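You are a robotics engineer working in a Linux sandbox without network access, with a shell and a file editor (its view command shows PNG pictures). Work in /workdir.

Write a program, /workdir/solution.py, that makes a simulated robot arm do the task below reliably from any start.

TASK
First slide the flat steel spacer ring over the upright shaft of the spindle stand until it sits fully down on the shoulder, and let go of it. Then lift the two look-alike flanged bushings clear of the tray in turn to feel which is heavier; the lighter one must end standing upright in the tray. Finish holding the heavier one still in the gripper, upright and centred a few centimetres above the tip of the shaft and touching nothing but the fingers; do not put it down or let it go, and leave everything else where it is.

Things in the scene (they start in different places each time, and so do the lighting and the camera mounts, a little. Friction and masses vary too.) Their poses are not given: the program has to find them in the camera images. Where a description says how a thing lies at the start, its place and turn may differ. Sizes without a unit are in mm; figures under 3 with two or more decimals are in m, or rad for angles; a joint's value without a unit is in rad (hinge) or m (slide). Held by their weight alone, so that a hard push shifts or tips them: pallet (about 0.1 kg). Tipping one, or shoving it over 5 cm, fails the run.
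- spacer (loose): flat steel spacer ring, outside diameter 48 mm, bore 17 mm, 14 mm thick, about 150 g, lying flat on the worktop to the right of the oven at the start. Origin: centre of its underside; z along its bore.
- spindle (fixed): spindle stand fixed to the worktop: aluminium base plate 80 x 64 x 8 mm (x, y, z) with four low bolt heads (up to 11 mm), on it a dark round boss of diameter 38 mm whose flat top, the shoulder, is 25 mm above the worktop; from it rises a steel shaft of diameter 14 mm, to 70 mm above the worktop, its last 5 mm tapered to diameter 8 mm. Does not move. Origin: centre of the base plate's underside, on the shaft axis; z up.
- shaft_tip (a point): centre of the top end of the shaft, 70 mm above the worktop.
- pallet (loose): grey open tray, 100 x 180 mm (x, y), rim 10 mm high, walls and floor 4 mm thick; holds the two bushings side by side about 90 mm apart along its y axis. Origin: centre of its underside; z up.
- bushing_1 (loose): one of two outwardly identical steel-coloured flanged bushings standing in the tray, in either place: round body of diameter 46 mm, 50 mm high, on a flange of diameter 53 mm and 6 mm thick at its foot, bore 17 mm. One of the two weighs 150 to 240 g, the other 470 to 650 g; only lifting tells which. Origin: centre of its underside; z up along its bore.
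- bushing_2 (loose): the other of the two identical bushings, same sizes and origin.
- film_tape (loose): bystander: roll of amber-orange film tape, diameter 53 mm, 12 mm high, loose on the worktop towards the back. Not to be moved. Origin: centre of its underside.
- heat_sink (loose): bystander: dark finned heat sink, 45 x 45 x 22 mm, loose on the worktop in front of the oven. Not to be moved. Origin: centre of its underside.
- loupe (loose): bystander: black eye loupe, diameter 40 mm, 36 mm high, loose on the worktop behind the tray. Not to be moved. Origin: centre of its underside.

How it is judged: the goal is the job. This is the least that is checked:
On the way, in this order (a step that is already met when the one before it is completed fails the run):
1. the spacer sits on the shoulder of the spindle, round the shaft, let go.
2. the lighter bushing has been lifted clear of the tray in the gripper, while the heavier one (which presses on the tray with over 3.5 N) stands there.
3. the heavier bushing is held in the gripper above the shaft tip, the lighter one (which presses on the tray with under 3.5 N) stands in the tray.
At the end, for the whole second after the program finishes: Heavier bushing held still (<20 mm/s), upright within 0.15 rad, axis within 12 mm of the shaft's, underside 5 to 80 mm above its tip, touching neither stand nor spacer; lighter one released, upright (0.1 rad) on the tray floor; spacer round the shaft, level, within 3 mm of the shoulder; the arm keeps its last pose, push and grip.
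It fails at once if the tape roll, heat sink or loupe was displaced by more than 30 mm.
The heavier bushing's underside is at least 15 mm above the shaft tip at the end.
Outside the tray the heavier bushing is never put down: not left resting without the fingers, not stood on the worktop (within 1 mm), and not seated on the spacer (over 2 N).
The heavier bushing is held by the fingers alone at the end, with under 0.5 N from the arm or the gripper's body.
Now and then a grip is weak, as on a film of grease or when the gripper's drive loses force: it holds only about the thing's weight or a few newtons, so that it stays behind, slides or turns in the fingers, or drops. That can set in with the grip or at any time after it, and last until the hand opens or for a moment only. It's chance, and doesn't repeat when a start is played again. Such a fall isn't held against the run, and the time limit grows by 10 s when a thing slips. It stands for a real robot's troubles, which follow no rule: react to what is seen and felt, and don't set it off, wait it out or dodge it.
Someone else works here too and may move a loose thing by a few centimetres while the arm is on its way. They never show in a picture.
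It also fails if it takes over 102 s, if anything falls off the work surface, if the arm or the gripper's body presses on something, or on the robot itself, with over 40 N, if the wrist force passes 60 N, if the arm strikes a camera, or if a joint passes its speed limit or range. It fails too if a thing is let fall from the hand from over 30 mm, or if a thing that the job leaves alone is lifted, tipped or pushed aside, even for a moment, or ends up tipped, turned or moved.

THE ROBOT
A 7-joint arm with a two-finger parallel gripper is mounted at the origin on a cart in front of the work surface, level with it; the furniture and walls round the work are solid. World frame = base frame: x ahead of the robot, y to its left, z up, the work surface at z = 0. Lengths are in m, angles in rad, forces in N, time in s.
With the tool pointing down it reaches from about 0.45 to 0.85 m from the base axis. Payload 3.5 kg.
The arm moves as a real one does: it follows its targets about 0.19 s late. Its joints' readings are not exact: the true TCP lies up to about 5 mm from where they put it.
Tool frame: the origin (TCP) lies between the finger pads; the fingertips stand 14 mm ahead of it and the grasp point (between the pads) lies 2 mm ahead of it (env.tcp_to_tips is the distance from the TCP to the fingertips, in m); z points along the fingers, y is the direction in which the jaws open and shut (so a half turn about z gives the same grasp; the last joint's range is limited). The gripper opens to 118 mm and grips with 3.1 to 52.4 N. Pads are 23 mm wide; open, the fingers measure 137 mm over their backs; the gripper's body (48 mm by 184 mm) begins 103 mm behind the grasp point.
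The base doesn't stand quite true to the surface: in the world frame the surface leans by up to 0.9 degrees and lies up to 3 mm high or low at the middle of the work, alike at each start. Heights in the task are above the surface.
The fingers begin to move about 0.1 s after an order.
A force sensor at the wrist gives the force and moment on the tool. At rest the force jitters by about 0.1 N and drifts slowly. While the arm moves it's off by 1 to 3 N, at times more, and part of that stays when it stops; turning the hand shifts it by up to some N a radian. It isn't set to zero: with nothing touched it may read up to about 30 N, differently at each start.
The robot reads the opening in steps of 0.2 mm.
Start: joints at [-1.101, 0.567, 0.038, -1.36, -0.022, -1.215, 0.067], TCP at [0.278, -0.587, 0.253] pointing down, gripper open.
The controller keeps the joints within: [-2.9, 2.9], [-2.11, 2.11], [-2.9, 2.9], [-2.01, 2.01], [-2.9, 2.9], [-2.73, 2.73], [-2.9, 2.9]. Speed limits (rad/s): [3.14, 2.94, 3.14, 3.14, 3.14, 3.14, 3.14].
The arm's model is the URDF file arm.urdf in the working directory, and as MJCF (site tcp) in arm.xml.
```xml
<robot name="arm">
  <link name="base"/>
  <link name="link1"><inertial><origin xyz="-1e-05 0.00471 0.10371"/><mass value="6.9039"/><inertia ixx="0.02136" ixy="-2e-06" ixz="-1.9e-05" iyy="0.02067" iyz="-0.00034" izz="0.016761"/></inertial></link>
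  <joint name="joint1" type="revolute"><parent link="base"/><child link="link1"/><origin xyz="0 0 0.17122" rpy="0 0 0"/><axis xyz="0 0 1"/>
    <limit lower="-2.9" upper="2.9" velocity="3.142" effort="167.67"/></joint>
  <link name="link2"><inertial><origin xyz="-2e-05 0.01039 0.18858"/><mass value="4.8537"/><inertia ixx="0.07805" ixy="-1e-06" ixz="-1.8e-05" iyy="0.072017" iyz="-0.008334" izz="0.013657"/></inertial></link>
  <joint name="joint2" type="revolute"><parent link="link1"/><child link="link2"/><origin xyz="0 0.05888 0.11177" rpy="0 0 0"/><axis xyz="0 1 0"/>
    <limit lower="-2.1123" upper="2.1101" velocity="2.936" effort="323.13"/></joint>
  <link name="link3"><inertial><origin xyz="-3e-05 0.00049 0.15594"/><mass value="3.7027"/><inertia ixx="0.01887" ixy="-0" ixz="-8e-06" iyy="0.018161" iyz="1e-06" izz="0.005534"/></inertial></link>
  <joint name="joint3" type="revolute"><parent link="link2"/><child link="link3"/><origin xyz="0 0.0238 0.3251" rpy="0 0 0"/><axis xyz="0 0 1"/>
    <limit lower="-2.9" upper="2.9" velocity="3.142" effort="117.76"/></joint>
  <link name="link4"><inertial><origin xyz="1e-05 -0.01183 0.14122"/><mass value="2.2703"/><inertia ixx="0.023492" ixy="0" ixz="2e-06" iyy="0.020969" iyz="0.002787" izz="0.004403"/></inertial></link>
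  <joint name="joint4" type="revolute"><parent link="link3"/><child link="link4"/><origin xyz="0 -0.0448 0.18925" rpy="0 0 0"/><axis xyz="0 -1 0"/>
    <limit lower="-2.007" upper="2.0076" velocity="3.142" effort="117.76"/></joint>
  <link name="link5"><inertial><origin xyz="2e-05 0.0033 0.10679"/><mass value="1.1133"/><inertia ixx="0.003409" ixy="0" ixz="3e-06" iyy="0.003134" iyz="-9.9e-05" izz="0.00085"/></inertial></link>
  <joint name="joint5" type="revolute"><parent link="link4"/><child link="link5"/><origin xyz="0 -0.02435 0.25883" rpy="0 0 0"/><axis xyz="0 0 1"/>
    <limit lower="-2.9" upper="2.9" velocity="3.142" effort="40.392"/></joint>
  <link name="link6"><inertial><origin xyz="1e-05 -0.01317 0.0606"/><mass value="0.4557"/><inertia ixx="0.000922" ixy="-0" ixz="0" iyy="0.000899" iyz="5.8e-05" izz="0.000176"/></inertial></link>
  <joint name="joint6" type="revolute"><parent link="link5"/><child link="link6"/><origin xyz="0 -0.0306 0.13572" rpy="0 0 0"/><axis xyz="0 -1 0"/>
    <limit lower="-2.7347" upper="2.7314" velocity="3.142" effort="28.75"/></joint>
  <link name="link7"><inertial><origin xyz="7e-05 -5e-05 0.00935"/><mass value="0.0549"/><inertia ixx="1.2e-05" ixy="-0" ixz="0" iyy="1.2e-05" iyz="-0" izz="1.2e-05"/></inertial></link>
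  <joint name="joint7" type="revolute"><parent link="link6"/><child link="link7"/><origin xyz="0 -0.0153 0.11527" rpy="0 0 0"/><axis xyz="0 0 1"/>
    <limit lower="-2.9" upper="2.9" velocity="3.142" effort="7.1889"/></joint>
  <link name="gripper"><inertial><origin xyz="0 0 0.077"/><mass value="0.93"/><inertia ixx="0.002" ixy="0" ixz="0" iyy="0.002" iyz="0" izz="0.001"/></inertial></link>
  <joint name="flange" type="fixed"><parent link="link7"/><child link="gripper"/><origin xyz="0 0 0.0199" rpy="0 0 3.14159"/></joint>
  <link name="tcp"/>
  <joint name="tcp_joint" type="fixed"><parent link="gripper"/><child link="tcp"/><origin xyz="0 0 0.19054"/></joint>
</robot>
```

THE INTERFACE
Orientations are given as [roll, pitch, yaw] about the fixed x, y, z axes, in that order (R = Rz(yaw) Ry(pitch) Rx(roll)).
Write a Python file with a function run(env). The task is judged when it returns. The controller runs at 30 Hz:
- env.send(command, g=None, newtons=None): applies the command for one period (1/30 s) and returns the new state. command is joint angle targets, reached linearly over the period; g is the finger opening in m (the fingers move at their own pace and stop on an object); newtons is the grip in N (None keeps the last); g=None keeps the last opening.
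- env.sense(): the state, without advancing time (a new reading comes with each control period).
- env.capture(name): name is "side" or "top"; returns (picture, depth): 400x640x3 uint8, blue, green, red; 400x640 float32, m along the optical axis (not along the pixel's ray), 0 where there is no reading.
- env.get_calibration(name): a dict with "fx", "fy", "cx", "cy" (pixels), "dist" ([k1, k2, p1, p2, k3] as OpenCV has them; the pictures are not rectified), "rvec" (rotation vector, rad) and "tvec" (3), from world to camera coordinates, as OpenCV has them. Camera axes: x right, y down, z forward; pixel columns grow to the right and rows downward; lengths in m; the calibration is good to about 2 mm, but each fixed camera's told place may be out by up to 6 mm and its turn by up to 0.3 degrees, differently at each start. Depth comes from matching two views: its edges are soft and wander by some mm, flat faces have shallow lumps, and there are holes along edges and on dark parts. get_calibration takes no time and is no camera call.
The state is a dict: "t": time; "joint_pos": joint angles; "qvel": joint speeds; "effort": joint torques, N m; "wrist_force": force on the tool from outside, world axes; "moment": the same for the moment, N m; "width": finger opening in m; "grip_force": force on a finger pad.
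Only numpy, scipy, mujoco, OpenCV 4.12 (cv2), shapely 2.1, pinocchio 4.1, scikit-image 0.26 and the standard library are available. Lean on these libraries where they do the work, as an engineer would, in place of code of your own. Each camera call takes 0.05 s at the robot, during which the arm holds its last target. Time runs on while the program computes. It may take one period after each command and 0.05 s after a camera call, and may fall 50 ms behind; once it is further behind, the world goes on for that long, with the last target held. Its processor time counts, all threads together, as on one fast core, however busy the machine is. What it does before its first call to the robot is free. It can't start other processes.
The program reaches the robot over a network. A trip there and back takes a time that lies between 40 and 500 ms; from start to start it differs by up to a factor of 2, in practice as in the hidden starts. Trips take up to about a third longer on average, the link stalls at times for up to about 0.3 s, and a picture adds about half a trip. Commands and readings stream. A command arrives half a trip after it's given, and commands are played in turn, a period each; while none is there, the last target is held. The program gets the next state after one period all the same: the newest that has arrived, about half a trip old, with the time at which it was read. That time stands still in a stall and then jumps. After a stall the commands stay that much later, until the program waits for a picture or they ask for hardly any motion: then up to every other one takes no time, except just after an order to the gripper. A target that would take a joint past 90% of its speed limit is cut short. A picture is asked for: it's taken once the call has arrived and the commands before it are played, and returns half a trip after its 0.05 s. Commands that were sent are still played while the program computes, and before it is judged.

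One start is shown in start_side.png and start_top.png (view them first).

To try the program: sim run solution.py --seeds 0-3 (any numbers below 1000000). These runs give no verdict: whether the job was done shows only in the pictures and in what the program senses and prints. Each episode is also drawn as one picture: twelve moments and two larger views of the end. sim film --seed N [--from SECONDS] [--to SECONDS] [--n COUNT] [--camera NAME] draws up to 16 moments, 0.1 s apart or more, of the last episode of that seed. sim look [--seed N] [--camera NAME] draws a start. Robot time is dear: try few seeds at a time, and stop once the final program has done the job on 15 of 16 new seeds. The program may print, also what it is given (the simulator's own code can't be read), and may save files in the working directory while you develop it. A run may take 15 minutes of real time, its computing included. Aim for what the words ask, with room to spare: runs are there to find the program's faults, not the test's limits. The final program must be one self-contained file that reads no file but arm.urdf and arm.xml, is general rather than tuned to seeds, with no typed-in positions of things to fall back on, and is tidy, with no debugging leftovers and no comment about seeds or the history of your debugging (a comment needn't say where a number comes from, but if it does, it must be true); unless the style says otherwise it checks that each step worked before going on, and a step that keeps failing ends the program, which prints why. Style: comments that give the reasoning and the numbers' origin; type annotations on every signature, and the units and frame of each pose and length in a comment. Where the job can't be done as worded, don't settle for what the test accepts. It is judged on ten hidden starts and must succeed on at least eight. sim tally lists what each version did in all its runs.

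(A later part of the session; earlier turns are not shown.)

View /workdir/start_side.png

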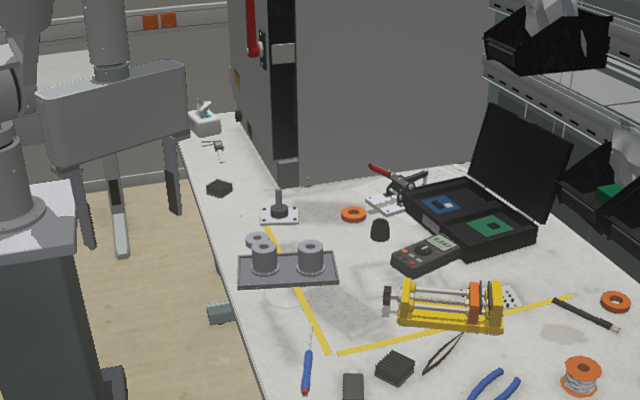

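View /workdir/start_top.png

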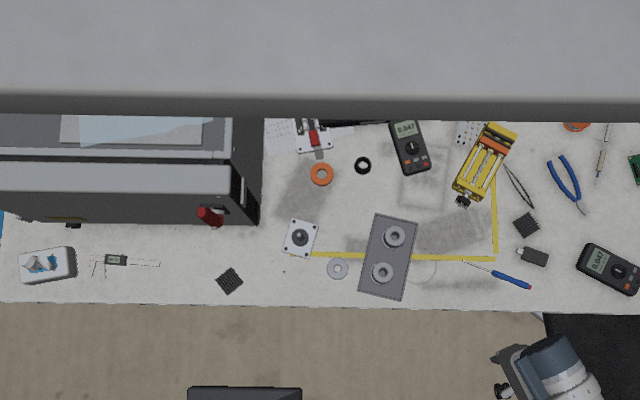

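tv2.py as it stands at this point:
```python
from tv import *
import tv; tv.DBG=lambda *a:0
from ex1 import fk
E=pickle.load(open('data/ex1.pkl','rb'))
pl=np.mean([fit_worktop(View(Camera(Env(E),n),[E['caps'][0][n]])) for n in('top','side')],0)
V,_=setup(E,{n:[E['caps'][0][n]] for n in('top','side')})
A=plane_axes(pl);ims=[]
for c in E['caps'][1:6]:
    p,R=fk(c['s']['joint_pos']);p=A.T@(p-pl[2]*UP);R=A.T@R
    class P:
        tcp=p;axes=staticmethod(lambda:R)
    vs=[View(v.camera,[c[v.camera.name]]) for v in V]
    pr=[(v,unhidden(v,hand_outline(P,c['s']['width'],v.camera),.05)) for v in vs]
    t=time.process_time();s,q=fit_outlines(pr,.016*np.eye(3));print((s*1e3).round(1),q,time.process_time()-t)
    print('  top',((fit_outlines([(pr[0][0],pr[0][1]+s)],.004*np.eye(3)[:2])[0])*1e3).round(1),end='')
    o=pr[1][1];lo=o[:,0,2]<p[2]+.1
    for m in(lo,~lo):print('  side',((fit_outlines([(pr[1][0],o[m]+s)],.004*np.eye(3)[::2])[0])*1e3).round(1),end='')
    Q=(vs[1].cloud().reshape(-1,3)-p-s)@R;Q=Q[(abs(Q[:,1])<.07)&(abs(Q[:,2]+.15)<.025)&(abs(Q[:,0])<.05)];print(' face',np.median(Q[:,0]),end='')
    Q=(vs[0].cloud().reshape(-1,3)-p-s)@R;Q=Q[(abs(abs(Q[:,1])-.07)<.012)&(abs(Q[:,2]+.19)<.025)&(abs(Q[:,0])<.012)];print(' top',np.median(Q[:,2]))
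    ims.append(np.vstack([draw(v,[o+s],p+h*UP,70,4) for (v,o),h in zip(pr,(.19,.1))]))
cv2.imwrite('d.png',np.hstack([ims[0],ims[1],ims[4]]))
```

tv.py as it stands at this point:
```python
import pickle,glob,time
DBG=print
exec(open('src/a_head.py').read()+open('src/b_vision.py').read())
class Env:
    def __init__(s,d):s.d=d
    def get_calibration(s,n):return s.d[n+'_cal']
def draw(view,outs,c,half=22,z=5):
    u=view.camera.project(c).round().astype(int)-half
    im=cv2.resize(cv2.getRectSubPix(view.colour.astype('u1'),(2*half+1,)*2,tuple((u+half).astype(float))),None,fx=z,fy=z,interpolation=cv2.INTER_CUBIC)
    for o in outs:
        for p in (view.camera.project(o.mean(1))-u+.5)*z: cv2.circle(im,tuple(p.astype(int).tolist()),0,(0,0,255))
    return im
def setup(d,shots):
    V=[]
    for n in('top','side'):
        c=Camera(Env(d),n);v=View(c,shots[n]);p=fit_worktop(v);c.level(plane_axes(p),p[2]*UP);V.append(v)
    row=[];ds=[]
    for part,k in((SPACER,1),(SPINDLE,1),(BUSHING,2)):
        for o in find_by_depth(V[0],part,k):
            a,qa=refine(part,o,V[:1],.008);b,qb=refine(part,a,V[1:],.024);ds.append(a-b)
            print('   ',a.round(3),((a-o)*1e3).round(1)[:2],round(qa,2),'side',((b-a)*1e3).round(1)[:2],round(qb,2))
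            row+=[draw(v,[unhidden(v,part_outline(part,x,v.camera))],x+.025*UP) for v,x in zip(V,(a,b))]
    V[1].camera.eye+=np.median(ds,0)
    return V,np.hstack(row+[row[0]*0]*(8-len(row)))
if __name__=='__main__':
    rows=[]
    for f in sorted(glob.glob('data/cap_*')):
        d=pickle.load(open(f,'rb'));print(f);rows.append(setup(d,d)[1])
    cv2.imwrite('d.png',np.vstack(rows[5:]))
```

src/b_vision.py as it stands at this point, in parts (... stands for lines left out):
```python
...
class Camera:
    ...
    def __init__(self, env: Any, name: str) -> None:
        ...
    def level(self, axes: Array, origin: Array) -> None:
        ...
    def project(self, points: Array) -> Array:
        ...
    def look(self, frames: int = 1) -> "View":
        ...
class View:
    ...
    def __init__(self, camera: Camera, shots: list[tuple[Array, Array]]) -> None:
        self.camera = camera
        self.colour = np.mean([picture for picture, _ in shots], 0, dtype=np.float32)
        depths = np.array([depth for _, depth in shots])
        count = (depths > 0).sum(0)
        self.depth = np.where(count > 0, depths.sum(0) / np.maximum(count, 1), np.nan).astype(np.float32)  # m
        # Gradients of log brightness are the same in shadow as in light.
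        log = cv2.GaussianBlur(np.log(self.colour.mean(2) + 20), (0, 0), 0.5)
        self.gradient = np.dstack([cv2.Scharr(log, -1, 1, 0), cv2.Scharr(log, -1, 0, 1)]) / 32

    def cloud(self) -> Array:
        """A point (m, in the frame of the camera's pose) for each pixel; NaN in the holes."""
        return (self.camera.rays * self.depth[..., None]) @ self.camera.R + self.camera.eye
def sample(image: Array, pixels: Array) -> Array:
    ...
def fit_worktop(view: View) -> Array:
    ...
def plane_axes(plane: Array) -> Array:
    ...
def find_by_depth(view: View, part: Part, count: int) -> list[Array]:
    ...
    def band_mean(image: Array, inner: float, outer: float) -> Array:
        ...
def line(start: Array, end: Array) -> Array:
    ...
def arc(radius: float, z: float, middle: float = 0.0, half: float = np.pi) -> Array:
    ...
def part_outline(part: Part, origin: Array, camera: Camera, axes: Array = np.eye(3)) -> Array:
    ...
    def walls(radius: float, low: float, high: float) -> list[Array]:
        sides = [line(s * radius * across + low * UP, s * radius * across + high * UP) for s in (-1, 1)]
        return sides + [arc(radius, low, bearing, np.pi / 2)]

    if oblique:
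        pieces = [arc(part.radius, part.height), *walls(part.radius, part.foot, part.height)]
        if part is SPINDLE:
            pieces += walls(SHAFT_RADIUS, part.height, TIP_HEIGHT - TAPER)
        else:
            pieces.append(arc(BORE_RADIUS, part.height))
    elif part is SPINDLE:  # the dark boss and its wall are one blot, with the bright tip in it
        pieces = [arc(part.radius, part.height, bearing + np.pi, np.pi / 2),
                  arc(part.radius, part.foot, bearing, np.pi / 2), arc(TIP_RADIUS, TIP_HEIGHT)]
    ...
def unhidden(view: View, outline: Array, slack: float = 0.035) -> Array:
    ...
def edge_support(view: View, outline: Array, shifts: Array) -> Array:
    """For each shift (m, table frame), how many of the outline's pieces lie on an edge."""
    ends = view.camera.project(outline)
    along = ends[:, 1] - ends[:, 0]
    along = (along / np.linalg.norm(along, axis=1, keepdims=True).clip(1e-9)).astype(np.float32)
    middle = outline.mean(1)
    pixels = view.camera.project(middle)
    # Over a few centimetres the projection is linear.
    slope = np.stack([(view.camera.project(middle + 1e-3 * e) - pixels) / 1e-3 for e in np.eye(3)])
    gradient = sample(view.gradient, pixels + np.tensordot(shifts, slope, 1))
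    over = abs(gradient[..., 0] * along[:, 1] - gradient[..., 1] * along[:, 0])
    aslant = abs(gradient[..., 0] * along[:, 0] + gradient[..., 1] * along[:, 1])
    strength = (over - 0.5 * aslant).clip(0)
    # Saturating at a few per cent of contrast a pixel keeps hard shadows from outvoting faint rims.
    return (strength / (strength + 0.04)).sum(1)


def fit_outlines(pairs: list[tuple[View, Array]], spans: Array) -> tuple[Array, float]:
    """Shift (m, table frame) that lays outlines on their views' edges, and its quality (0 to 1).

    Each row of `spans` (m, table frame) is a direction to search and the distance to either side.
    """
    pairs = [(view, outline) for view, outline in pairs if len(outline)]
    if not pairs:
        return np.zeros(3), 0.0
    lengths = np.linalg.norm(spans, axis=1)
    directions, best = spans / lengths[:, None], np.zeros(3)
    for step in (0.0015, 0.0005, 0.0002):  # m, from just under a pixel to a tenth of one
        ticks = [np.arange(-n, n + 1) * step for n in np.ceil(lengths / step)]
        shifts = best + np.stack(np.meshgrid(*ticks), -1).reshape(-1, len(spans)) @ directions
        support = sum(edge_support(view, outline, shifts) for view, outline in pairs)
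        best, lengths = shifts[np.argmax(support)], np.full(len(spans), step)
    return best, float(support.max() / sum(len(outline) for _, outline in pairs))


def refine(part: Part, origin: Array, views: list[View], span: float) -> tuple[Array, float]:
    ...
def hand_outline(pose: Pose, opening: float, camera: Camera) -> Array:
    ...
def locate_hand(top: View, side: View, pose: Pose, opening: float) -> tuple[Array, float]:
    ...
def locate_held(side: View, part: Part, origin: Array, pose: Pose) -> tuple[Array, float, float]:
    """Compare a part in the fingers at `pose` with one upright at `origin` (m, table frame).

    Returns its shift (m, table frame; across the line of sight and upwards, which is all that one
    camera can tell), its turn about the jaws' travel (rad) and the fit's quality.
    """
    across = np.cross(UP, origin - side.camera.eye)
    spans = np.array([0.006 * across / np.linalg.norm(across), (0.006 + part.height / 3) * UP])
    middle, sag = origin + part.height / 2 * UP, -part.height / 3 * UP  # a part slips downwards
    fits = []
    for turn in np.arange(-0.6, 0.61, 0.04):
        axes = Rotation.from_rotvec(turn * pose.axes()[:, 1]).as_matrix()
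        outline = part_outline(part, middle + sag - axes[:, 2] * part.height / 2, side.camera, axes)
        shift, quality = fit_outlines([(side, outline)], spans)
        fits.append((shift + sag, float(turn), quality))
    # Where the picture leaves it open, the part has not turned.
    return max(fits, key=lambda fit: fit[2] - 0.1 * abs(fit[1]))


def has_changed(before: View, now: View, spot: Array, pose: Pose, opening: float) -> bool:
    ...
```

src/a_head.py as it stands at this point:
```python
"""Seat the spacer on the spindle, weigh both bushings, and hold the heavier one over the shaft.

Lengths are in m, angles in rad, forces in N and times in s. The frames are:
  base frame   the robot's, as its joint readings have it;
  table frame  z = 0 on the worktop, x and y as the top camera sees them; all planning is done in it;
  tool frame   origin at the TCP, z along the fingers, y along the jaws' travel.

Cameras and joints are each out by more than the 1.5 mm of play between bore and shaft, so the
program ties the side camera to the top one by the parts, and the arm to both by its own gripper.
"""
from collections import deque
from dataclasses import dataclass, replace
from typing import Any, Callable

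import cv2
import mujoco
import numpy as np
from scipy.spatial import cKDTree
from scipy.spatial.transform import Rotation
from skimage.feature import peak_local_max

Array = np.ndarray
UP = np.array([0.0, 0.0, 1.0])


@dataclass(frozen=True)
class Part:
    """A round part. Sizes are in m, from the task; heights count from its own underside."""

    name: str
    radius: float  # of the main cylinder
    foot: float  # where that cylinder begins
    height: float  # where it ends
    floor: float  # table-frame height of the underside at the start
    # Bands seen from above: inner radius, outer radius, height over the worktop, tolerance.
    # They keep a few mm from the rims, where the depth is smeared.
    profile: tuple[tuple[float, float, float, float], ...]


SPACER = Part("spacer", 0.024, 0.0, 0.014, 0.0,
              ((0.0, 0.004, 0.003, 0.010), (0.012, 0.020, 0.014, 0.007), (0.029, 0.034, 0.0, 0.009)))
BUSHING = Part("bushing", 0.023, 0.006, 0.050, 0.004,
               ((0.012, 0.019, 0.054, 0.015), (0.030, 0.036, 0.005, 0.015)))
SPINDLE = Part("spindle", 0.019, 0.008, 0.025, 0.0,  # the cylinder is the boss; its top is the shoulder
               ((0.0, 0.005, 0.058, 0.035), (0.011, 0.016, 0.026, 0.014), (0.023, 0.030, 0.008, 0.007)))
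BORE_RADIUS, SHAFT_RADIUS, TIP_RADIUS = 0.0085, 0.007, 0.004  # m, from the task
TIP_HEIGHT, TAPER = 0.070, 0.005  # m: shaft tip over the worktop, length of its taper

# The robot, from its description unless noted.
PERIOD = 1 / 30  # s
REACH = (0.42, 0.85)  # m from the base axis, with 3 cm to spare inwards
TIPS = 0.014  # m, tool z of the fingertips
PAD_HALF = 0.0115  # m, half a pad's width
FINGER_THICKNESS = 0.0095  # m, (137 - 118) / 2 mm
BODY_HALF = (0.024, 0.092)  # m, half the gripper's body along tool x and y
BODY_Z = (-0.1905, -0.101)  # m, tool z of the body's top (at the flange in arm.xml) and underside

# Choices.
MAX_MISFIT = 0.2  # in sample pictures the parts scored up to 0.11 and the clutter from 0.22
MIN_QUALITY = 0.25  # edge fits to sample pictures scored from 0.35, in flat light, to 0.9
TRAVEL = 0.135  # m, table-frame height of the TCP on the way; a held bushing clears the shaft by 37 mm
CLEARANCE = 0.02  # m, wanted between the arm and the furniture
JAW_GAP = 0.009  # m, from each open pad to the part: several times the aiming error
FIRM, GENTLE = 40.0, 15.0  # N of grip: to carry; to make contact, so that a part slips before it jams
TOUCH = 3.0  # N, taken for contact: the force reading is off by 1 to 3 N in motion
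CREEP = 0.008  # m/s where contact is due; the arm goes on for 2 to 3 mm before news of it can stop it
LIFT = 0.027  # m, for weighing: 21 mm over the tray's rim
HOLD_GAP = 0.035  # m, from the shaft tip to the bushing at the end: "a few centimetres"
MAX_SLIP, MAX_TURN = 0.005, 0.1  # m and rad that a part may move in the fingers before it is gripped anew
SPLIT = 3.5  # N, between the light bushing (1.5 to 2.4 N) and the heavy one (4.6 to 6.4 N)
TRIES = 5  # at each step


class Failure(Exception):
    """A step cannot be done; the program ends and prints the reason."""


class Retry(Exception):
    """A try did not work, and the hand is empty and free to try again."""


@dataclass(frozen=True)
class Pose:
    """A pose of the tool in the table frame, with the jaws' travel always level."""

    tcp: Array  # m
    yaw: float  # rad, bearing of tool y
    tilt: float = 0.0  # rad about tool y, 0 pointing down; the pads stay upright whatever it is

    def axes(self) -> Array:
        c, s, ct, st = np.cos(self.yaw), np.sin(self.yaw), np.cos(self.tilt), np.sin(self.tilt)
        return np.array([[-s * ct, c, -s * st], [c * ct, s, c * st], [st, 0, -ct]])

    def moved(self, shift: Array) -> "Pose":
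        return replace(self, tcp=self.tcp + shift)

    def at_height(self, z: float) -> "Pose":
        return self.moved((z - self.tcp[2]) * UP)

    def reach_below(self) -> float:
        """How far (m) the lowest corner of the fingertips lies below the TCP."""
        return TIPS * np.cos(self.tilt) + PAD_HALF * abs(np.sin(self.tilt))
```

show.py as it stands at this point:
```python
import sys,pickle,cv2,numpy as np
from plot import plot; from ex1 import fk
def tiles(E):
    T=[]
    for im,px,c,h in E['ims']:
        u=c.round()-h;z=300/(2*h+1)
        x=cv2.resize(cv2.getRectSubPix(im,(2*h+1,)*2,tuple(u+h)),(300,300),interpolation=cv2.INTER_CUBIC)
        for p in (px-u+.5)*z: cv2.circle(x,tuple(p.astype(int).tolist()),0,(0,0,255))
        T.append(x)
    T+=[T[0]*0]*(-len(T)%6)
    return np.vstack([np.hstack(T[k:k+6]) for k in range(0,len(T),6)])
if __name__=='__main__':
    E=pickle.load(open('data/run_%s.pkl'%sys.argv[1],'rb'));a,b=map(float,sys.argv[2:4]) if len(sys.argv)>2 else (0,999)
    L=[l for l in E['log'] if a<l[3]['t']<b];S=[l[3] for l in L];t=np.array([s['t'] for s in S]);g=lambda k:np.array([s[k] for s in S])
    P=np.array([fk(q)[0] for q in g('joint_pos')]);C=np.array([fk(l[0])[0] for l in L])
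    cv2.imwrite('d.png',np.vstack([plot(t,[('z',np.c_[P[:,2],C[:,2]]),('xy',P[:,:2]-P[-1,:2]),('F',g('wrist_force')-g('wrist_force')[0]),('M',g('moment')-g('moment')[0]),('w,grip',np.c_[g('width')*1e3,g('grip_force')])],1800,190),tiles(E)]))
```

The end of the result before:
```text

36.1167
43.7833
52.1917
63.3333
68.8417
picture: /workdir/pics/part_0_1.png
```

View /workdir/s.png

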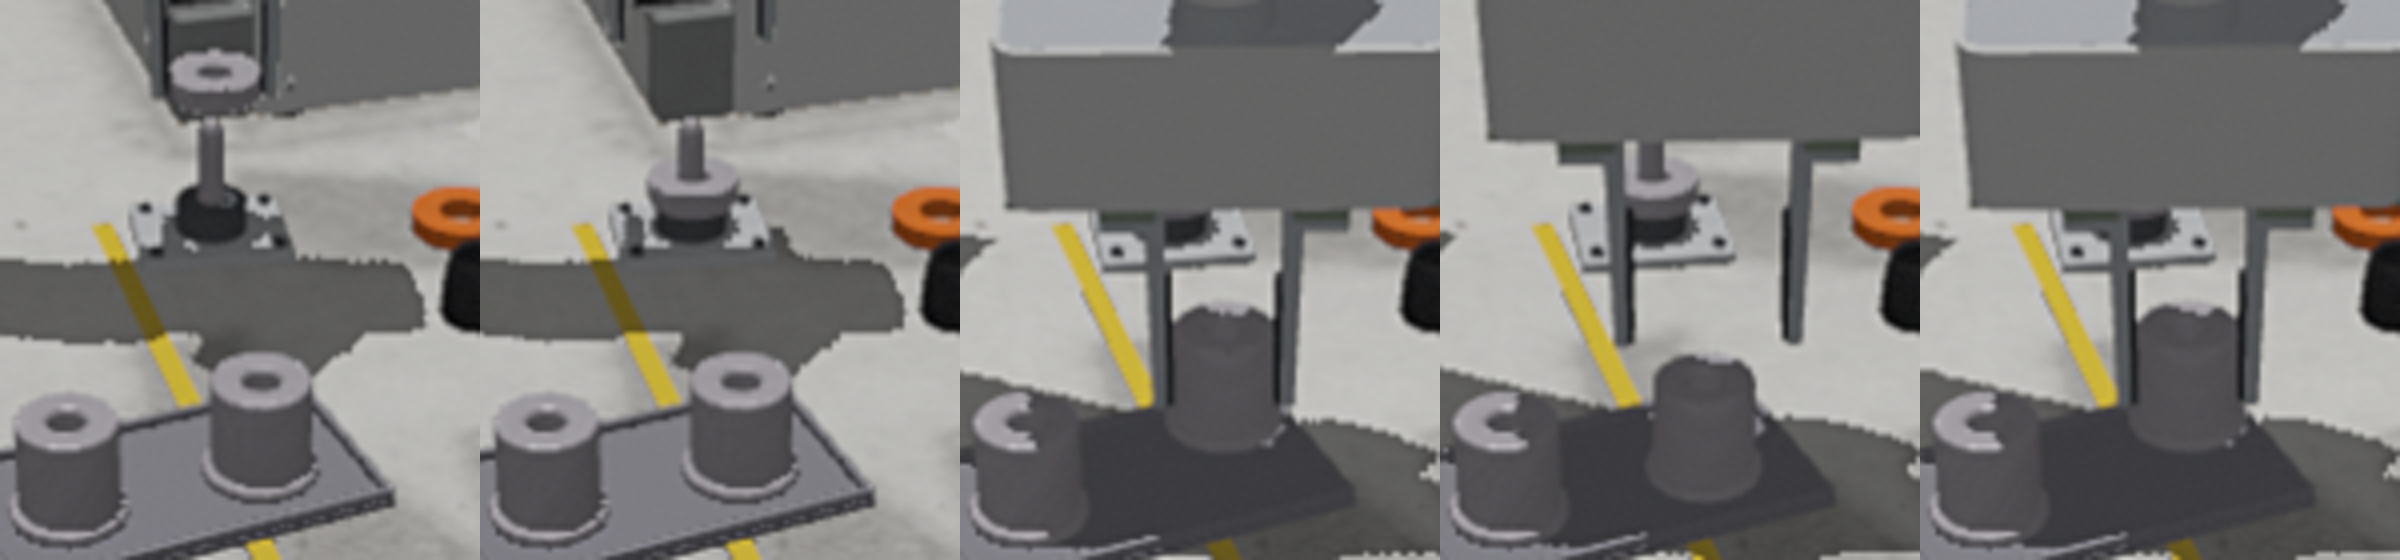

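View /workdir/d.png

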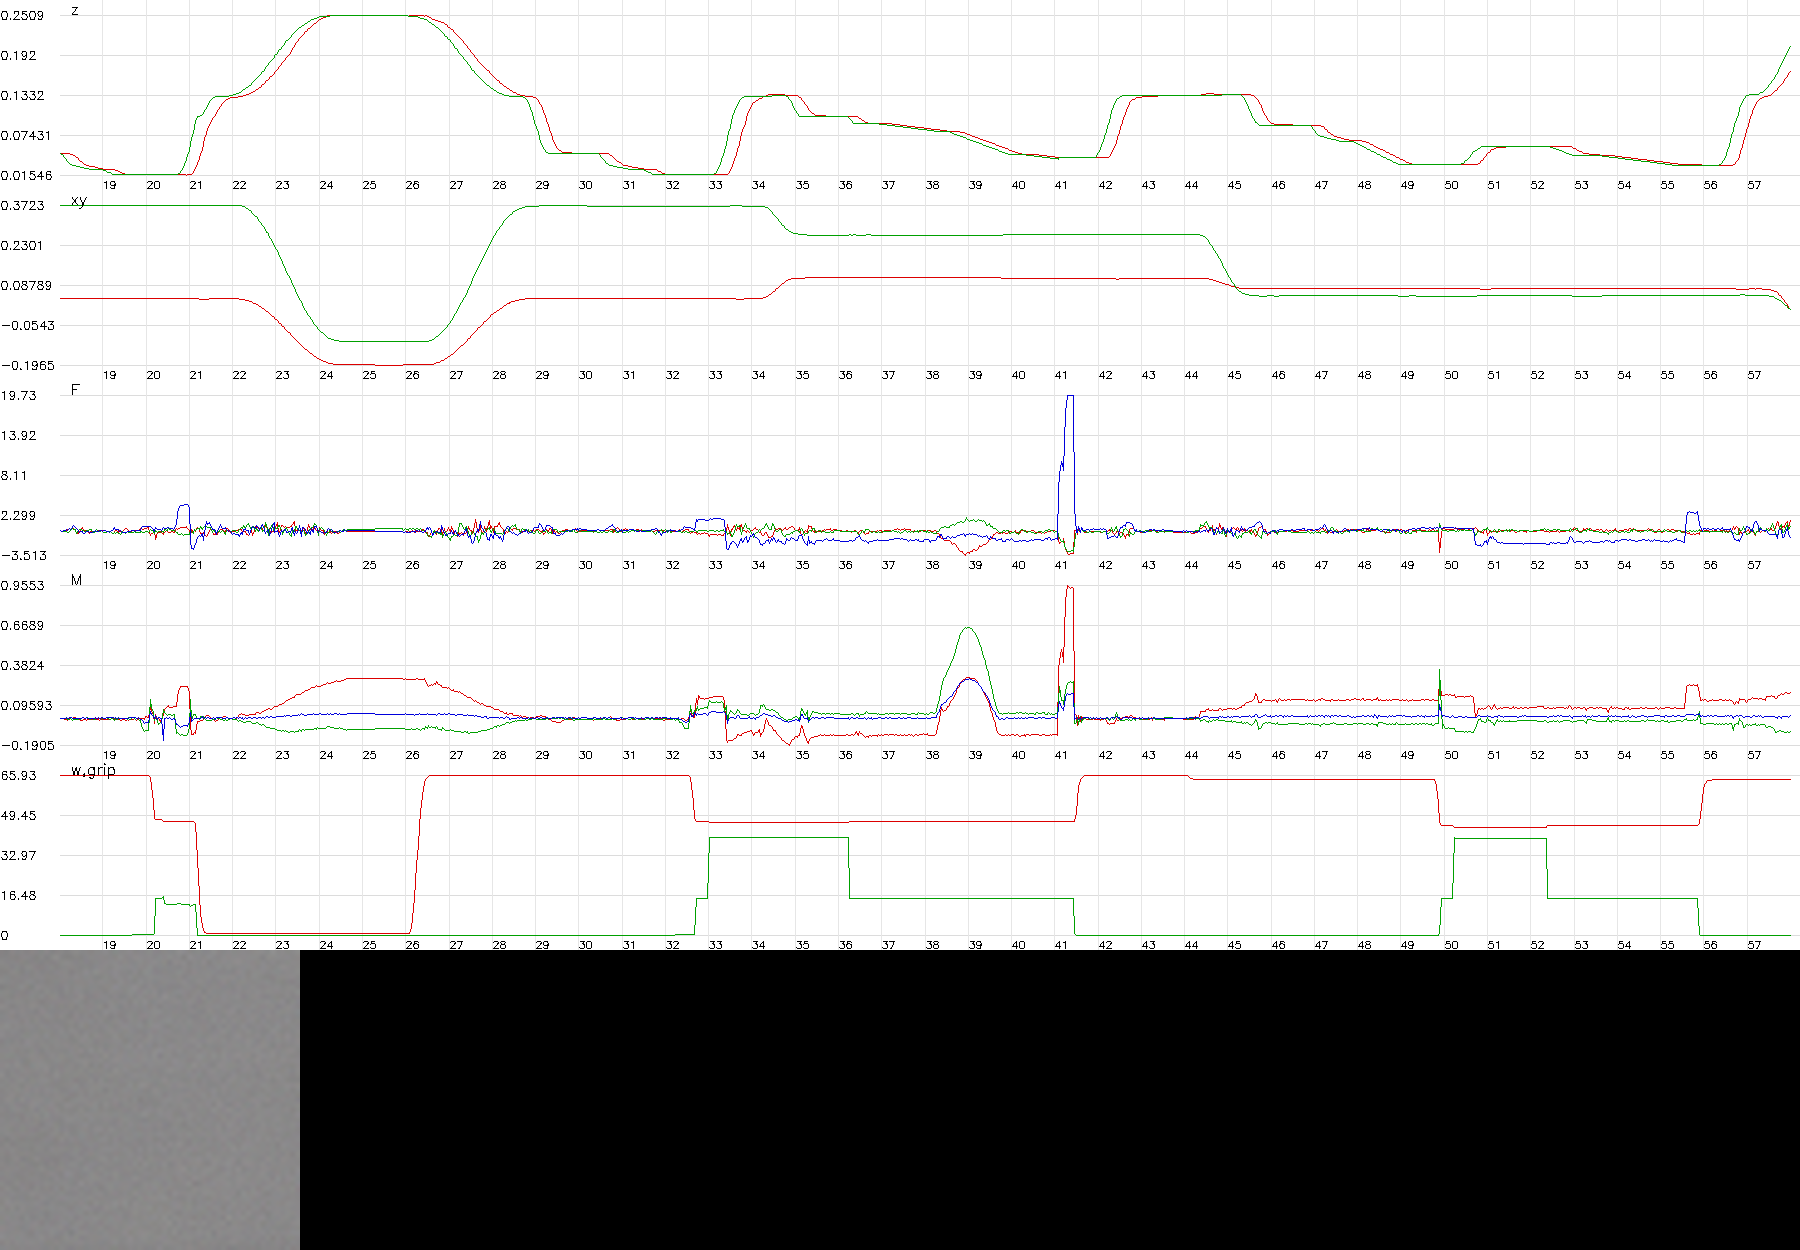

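```bash
cd /workdir; python show.py 3 62 85; python - <<'E'
s=open('src/b_vision.py').read()
s=s.replace('''        self.gradient = np.dstack([cv2.Scharr(log, -1, 1, 0), cv2.Scharr(log, -1, 0, 1)]) / 32
''','''        gradient = np.dstack([cv2.Scharr(log, -1, 1, 0), cv2.Scharr(log, -1, 0, 1)]) / 32
        # Scaled by its own peak, a faint rim counts nearly as much as a hard shadow; noise stays small.
        peak = cv2.dilate(np.linalg.norm(gradient, axis=2), np.ones((3, 3), np.uint8))
        self.gradient = gradient / (peak[..., None] + 0.015)
''')
a=s.index("    strength = (over");b=s.index("\n\ndef fit_outlines")
s=s[:a]+"    return (over - aslant).clip(0).sum(1)\n"+s[b:]
s=s.replace('''            pieces.append(arc(BORE_RADIUS, part.height))
    elif''','''            pieces.append(arc(BORE_RADIUS, part.height))
        if part is BUSHING:
            pieces += [arc(FLANGE_RADIUS, part.foot, bearing, 2.0), arc(FLANGE_RADIUS, 0, bearing, np.pi / 2)]
    elif''')
s=s.replace("    # Where the picture leaves","    DBG('turns', ' '.join('%d' % (f[2] * 100) for f in fits))\n    # Where the picture leaves").replace("np.arange(-0.6, 0.61, 0.04)","np.arange(-8, 9) * 0.06")
open('src/b_vision.py','w').write(s)
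s=open('src/a_head.py').read()
s=s.replace("BORE_RADIUS, SHAFT_RADIUS, TIP_RADIUS = 0.0085, 0.007, 0.004","BORE_RADIUS, FLANGE_RADIUS, SHAFT_RADIUS, TIP_RADIUS = 0.0085, 0.0265, 0.007, 0.004")
open('src/a_head.py','w').write(s)
E
cp d.png t.png
python tv.py | grep side | cut -c26- | paste - - - -| tr -s ' '; python tv2.py | tail -10
cat > tv4.py <<'E'
from tv import *
import tv
for cap,run,items in ((1,'3',[(36.1,SPACER,[.589,-.2078,.084]),(43.8,SPACER,[.589,-.2078,.025]),(52.2,BUSHING,[.5503,-.4238,.031]),(63.3,BUSHING,[.552,-.4235,.004]),(68.8,BUSHING,[.552,-.4235,.031])]),
    (0,'55474',[(22.3,SPACER,[.506,-.1615,.084]),(38.1,BUSHING,[.5803,-.3612,.031]),(49.5,BUSHING,[.4935,-.3407,.031]),(52.6,BUSHING,[.506,-.1615,.105])])):
    d=pickle.load(open(sorted(glob.glob('data/cap_*'))[cap],'rb'));tv.DBG=lambda *a:0;V,_=setup(d,d);tv.DBG=print
    C=[c for c in pickle.load(open('data/run_%s.pkl'%run,'rb'))['caps'] if c[0]=='side'];T=[]
    for t,part,o in items:
        v=View(V[1].camera,[min(C,key=lambda c:abs(c[1]['t']-t))[2]]);o=np.array(o)
        r=locate_held(v,part,o,Pose(o,-3.38));print(t,(r[0]*1e3).round(1),r[1:])
        T.append(draw(v,[part_outline(part,o+r[0],v.camera)],o+.02*UP,25,7))
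    if cap:cv2.imwrite('s.png',np.hstack(T))
E
python tv4.py
```

View /workdir/t.png

View /workdir/s.png

View /workdir/pics/part_0_1.png

```text
] [0.7 3.7] 0.41 side [-2.2 0.3] 0.46	] [ 1.7 -2.2] 0.68 side [-2.7 3.4] 0.47	] [ 0.7 -0.5] 0.62 side [-2.7 2. ] 0.41	] [0.7 3.5] 0.56 side [-1.7 1.3] 0.39
] [2.5 1.7] 0.45 side [2.8 3.1] 0.61	] [ 2.2 -0.2] 0.78 side [4.3 5.6] 0.54	] [-1.7 4.2] 0.43 side [6.3 1.8] 0.48	] [ 2.8 -2.2] 0.43 side [1.7 6.7] 0.51
] [-2.6 2.2] 0.4 side [ 9.7 -14.1] 0.54	] [-3.2 -1. ] 0.73 side [ 7.3 -12. ] 0.54	] [ 2.8 -2.2] 0.58 side [ 6.3 -13.8] 0.39	] [ 2.7 -0.8] 0.59 side [ 6.5 -13.2] 0.46
] [-0.2 -1.7] 0.44 side [-4.2 7.2] 0.58	] [-0.7 -2.3] 0.73 side [-4.9 6. ] 0.54	] [1.2 3. ] 0.54 side [-3.5 -0.2] 0.38	] [ 1.8 -0.5] 0.61 side [-4. 1.5] 0.42
] [ 3. -0.5] 0.44 side [-6. -0.8] 0.57	] [-3.7 2. ] 0.77 side [-2.7 1.1] 0.53	] [-0.7 1.2] 0.46 side [-1. -1.3] 0.49	] [ 2.8 -0.7] 0.53 side [-2.2 0. ] 0.46
] [2.2 1.7] 0.4 side [0.8 3.3] 0.58	] [0.8 0.2] 0.77 side [4.2 5.6] 0.47	] [ 2.6 -0.6] 0.5 side [1.8 3.1] 0.46	] [ 0.7 -0.3] 0.59 side [1.8 2.5] 0.45
] [ 3.5 -1.2] 0.44 side [-0.2 -7.2] 0.57	] [-1.2 -1.5] 0.78 side [ 1.7 -5. ] 0.55	] [ 3.8 -2.3] 0.54 side [ 2.7 -5.7] 0.48	] [-0.3 1.3] 0.52 side [ 3.7 -7.5] 0.46
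] [0. 5.3] 0.45 side [-5.3 -0.5] 0.5	] [-0.2 -0.5] 0.79 side [-5.2 3.8] 0.51	] [0.8 0. ] 0.5 side [-7. 0.2] 0.47	] [ 0.8 -0.5] 0.56 side [-6.3 0. ] 0.5
] [1.5 3. ] 0.42 side [ -1.8 -13.2] 0.55	] [-1.2 0. ] 0.74 side [-1.3 -9.1] 0.57	] [1.2 1.7] 0.61 side [ -1.5 -11.5] 0.46	] [ 1. -1.3] 0.53 side [ 0.5 -7. ] 0.35
] [0.6 0.8] 0.42 side [4.7 8. ] 0.28	] [2.8 0.5] 0.73 side [3. 5.5] 0.51	] [ 1.2 -3. ] 0.65 side [4.3 8.1] 0.36	] [ 2.3 -1.5] 0.65 side [2. 3.2] 0.36
] [0.5 1.2] 0.55 side [-6. 1.1] 0.5	] [0. 0.] 0.7 side [-6.8 1.9] 0.49	] [1.5 2.5] 0.57 side [-5. 1.8] 0.35	] [2.7 1.2] 0.71 side [-4.8 2. ] 0.34
] [ 4.2 -0.2] 0.35 side [ 0.2 -5.1] 0.52	] [-0.3 -2. ] 0.76 side [ 2.5 -5.2] 0.52	] [0.2 0. ] 0.51 side [ 4.7 -8.3] 0.47	] [1.3 1.5] 0.46 side [ 5.8 -8. ] 0.46
] [2. 2.7] 0.49 side [6.5 6.7] 0.45	] [-3.7 1.5] 0.72 side [7.2 8.4] 0.53	] [ 2.7 -2. ] 0.64 side [5.2 5.2] 0.39	] [ 3.2 -0.3] 0.67 side [6.3 4.2] 0.41
[ 5.  -1.   1.8] 0.5514767169952393 1.014644219
  top [-3.  0.  0.]  side [0.  0.  0.8]  side [-1.   0.   0.2] face 0.023074538381918683 top -0.1899171694597448
[ 4.7 -1.8  2. ] 0.5212016701698303 0.7459683009999996
  top [-1.8  0.   0. ]  side [0.4 0.  2. ]  side [-0.5  0.  -0.2] face 0.02144775116766507 top -0.189527421359734
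[ 6.2 -1.3  1.8] 0.5263617634773254 0.6089015440000001
  top [-3.  0.  0.]  side [0.2 0.  2.7]  side [-1.3  0.  -0.2] face 0.022008500947288734 top -0.1894211029435702
[ 5.3 -1.8  2. ] 0.5389468669891357 0.5959693809999997
  top [-2.5  0.   0. ]  side [0.3 0.  1.2]  side [-1.   0.  -0.2] face 0.022154797939670897 top -0.1896315435466503
[ 5.5 -1.1  3.8] 0.4413084387779236 0.564516147
  top [-3.5  0.   0. ]  side [-0.3  0.  -1.1]  side [1.8 0.  0. ] face 0.023003321463961567 top -0.2014831172396589
    [ 0.529 -0.122  0.   ] [2.5 1.7] 0.45 side [2.8 3.1] 0.61
    [ 0.588 -0.208  0.   ] [ 2.2 -0.2] 0.78 side [4.3 5.6] 0.54
    [ 0.546 -0.424  0.004] [-1.7  4.2] 0.43 side [6.3 1.8] 0.48
    [ 0.461 -0.436  0.004] [ 2.8 -2.2] 0.43 side [1.7 6.7] 0.51
turns 30 29 30 32 33 36 44 50 51 44 32 32 33 35 34 44 47
36.1 [ 1.4 -0.4  0.6] (0.0, 0.5136617422103882)
turns 28 28 29 30 30 31 33 34 37 38 35 32 34 29 29 37 48
43.8 [  4.8  -1.4 -12. ] (0.48, 0.4879019558429718)
turns 32 31 31 31 30 30 31 32 32 34 34 31 29 26 24 24 25
52.2 [ 2.9 -0.9 -1.5] (0.06, 0.340109646320343)
turns 28 29 31 33 34 34 35 35 34 35 34 32 29 26 24 22 23
63.3 [-0.7  0.2 -6. ] (-0.06, 0.3568667769432068)
turns 32 31 31 31 31 30 31 31 31 32 32 30 28 25 23 23 25
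68.8 [ 3.1 -1.  -1.7] (0.06, 0.3243463933467865)
    [ 0.603 -0.148  0.   ] [0.7 3.7] 0.41 side [-2.2  0.3] 0.46
    [ 0.506 -0.162  0.   ] [ 1.7 -2.2] 0.68 side [-2.7  3.4] 0.47
    [ 0.581 -0.36   0.004] [ 0.7 -0.5] 0.62 side [-2.7  2. ] 0.41
    [ 0.493 -0.338  0.004] [0.7 3.5] 0.56 side [-1.7  1.3] 0.39
turns 35 36 38 39 40 41 42 47 51 49 40 31 30 35 33 33 35
22.3 [ 0.5 -0.1 -0.2] (0.0, 0.5122676491737366)
turns 36 36 36 36 38 40 41 43 45 45 42 40 39 36 33 32 29
38.1 [-1.2  0.3  0. ] (0.0, 0.45590347051620483)
turns 34 34 34 34 35 37 39 39 41 40 36 39 37 35 34 31 29
49.5 [-1.5  0.3  1. ] (0.0, 0.41532719135284424)
turns 34 34 35 36 37 39 40 42 43 41 40 37 34 32 32 33 30
52.6 [ 0.7 -0.1  1.1] (0.0, 0.4302336573600769)
```

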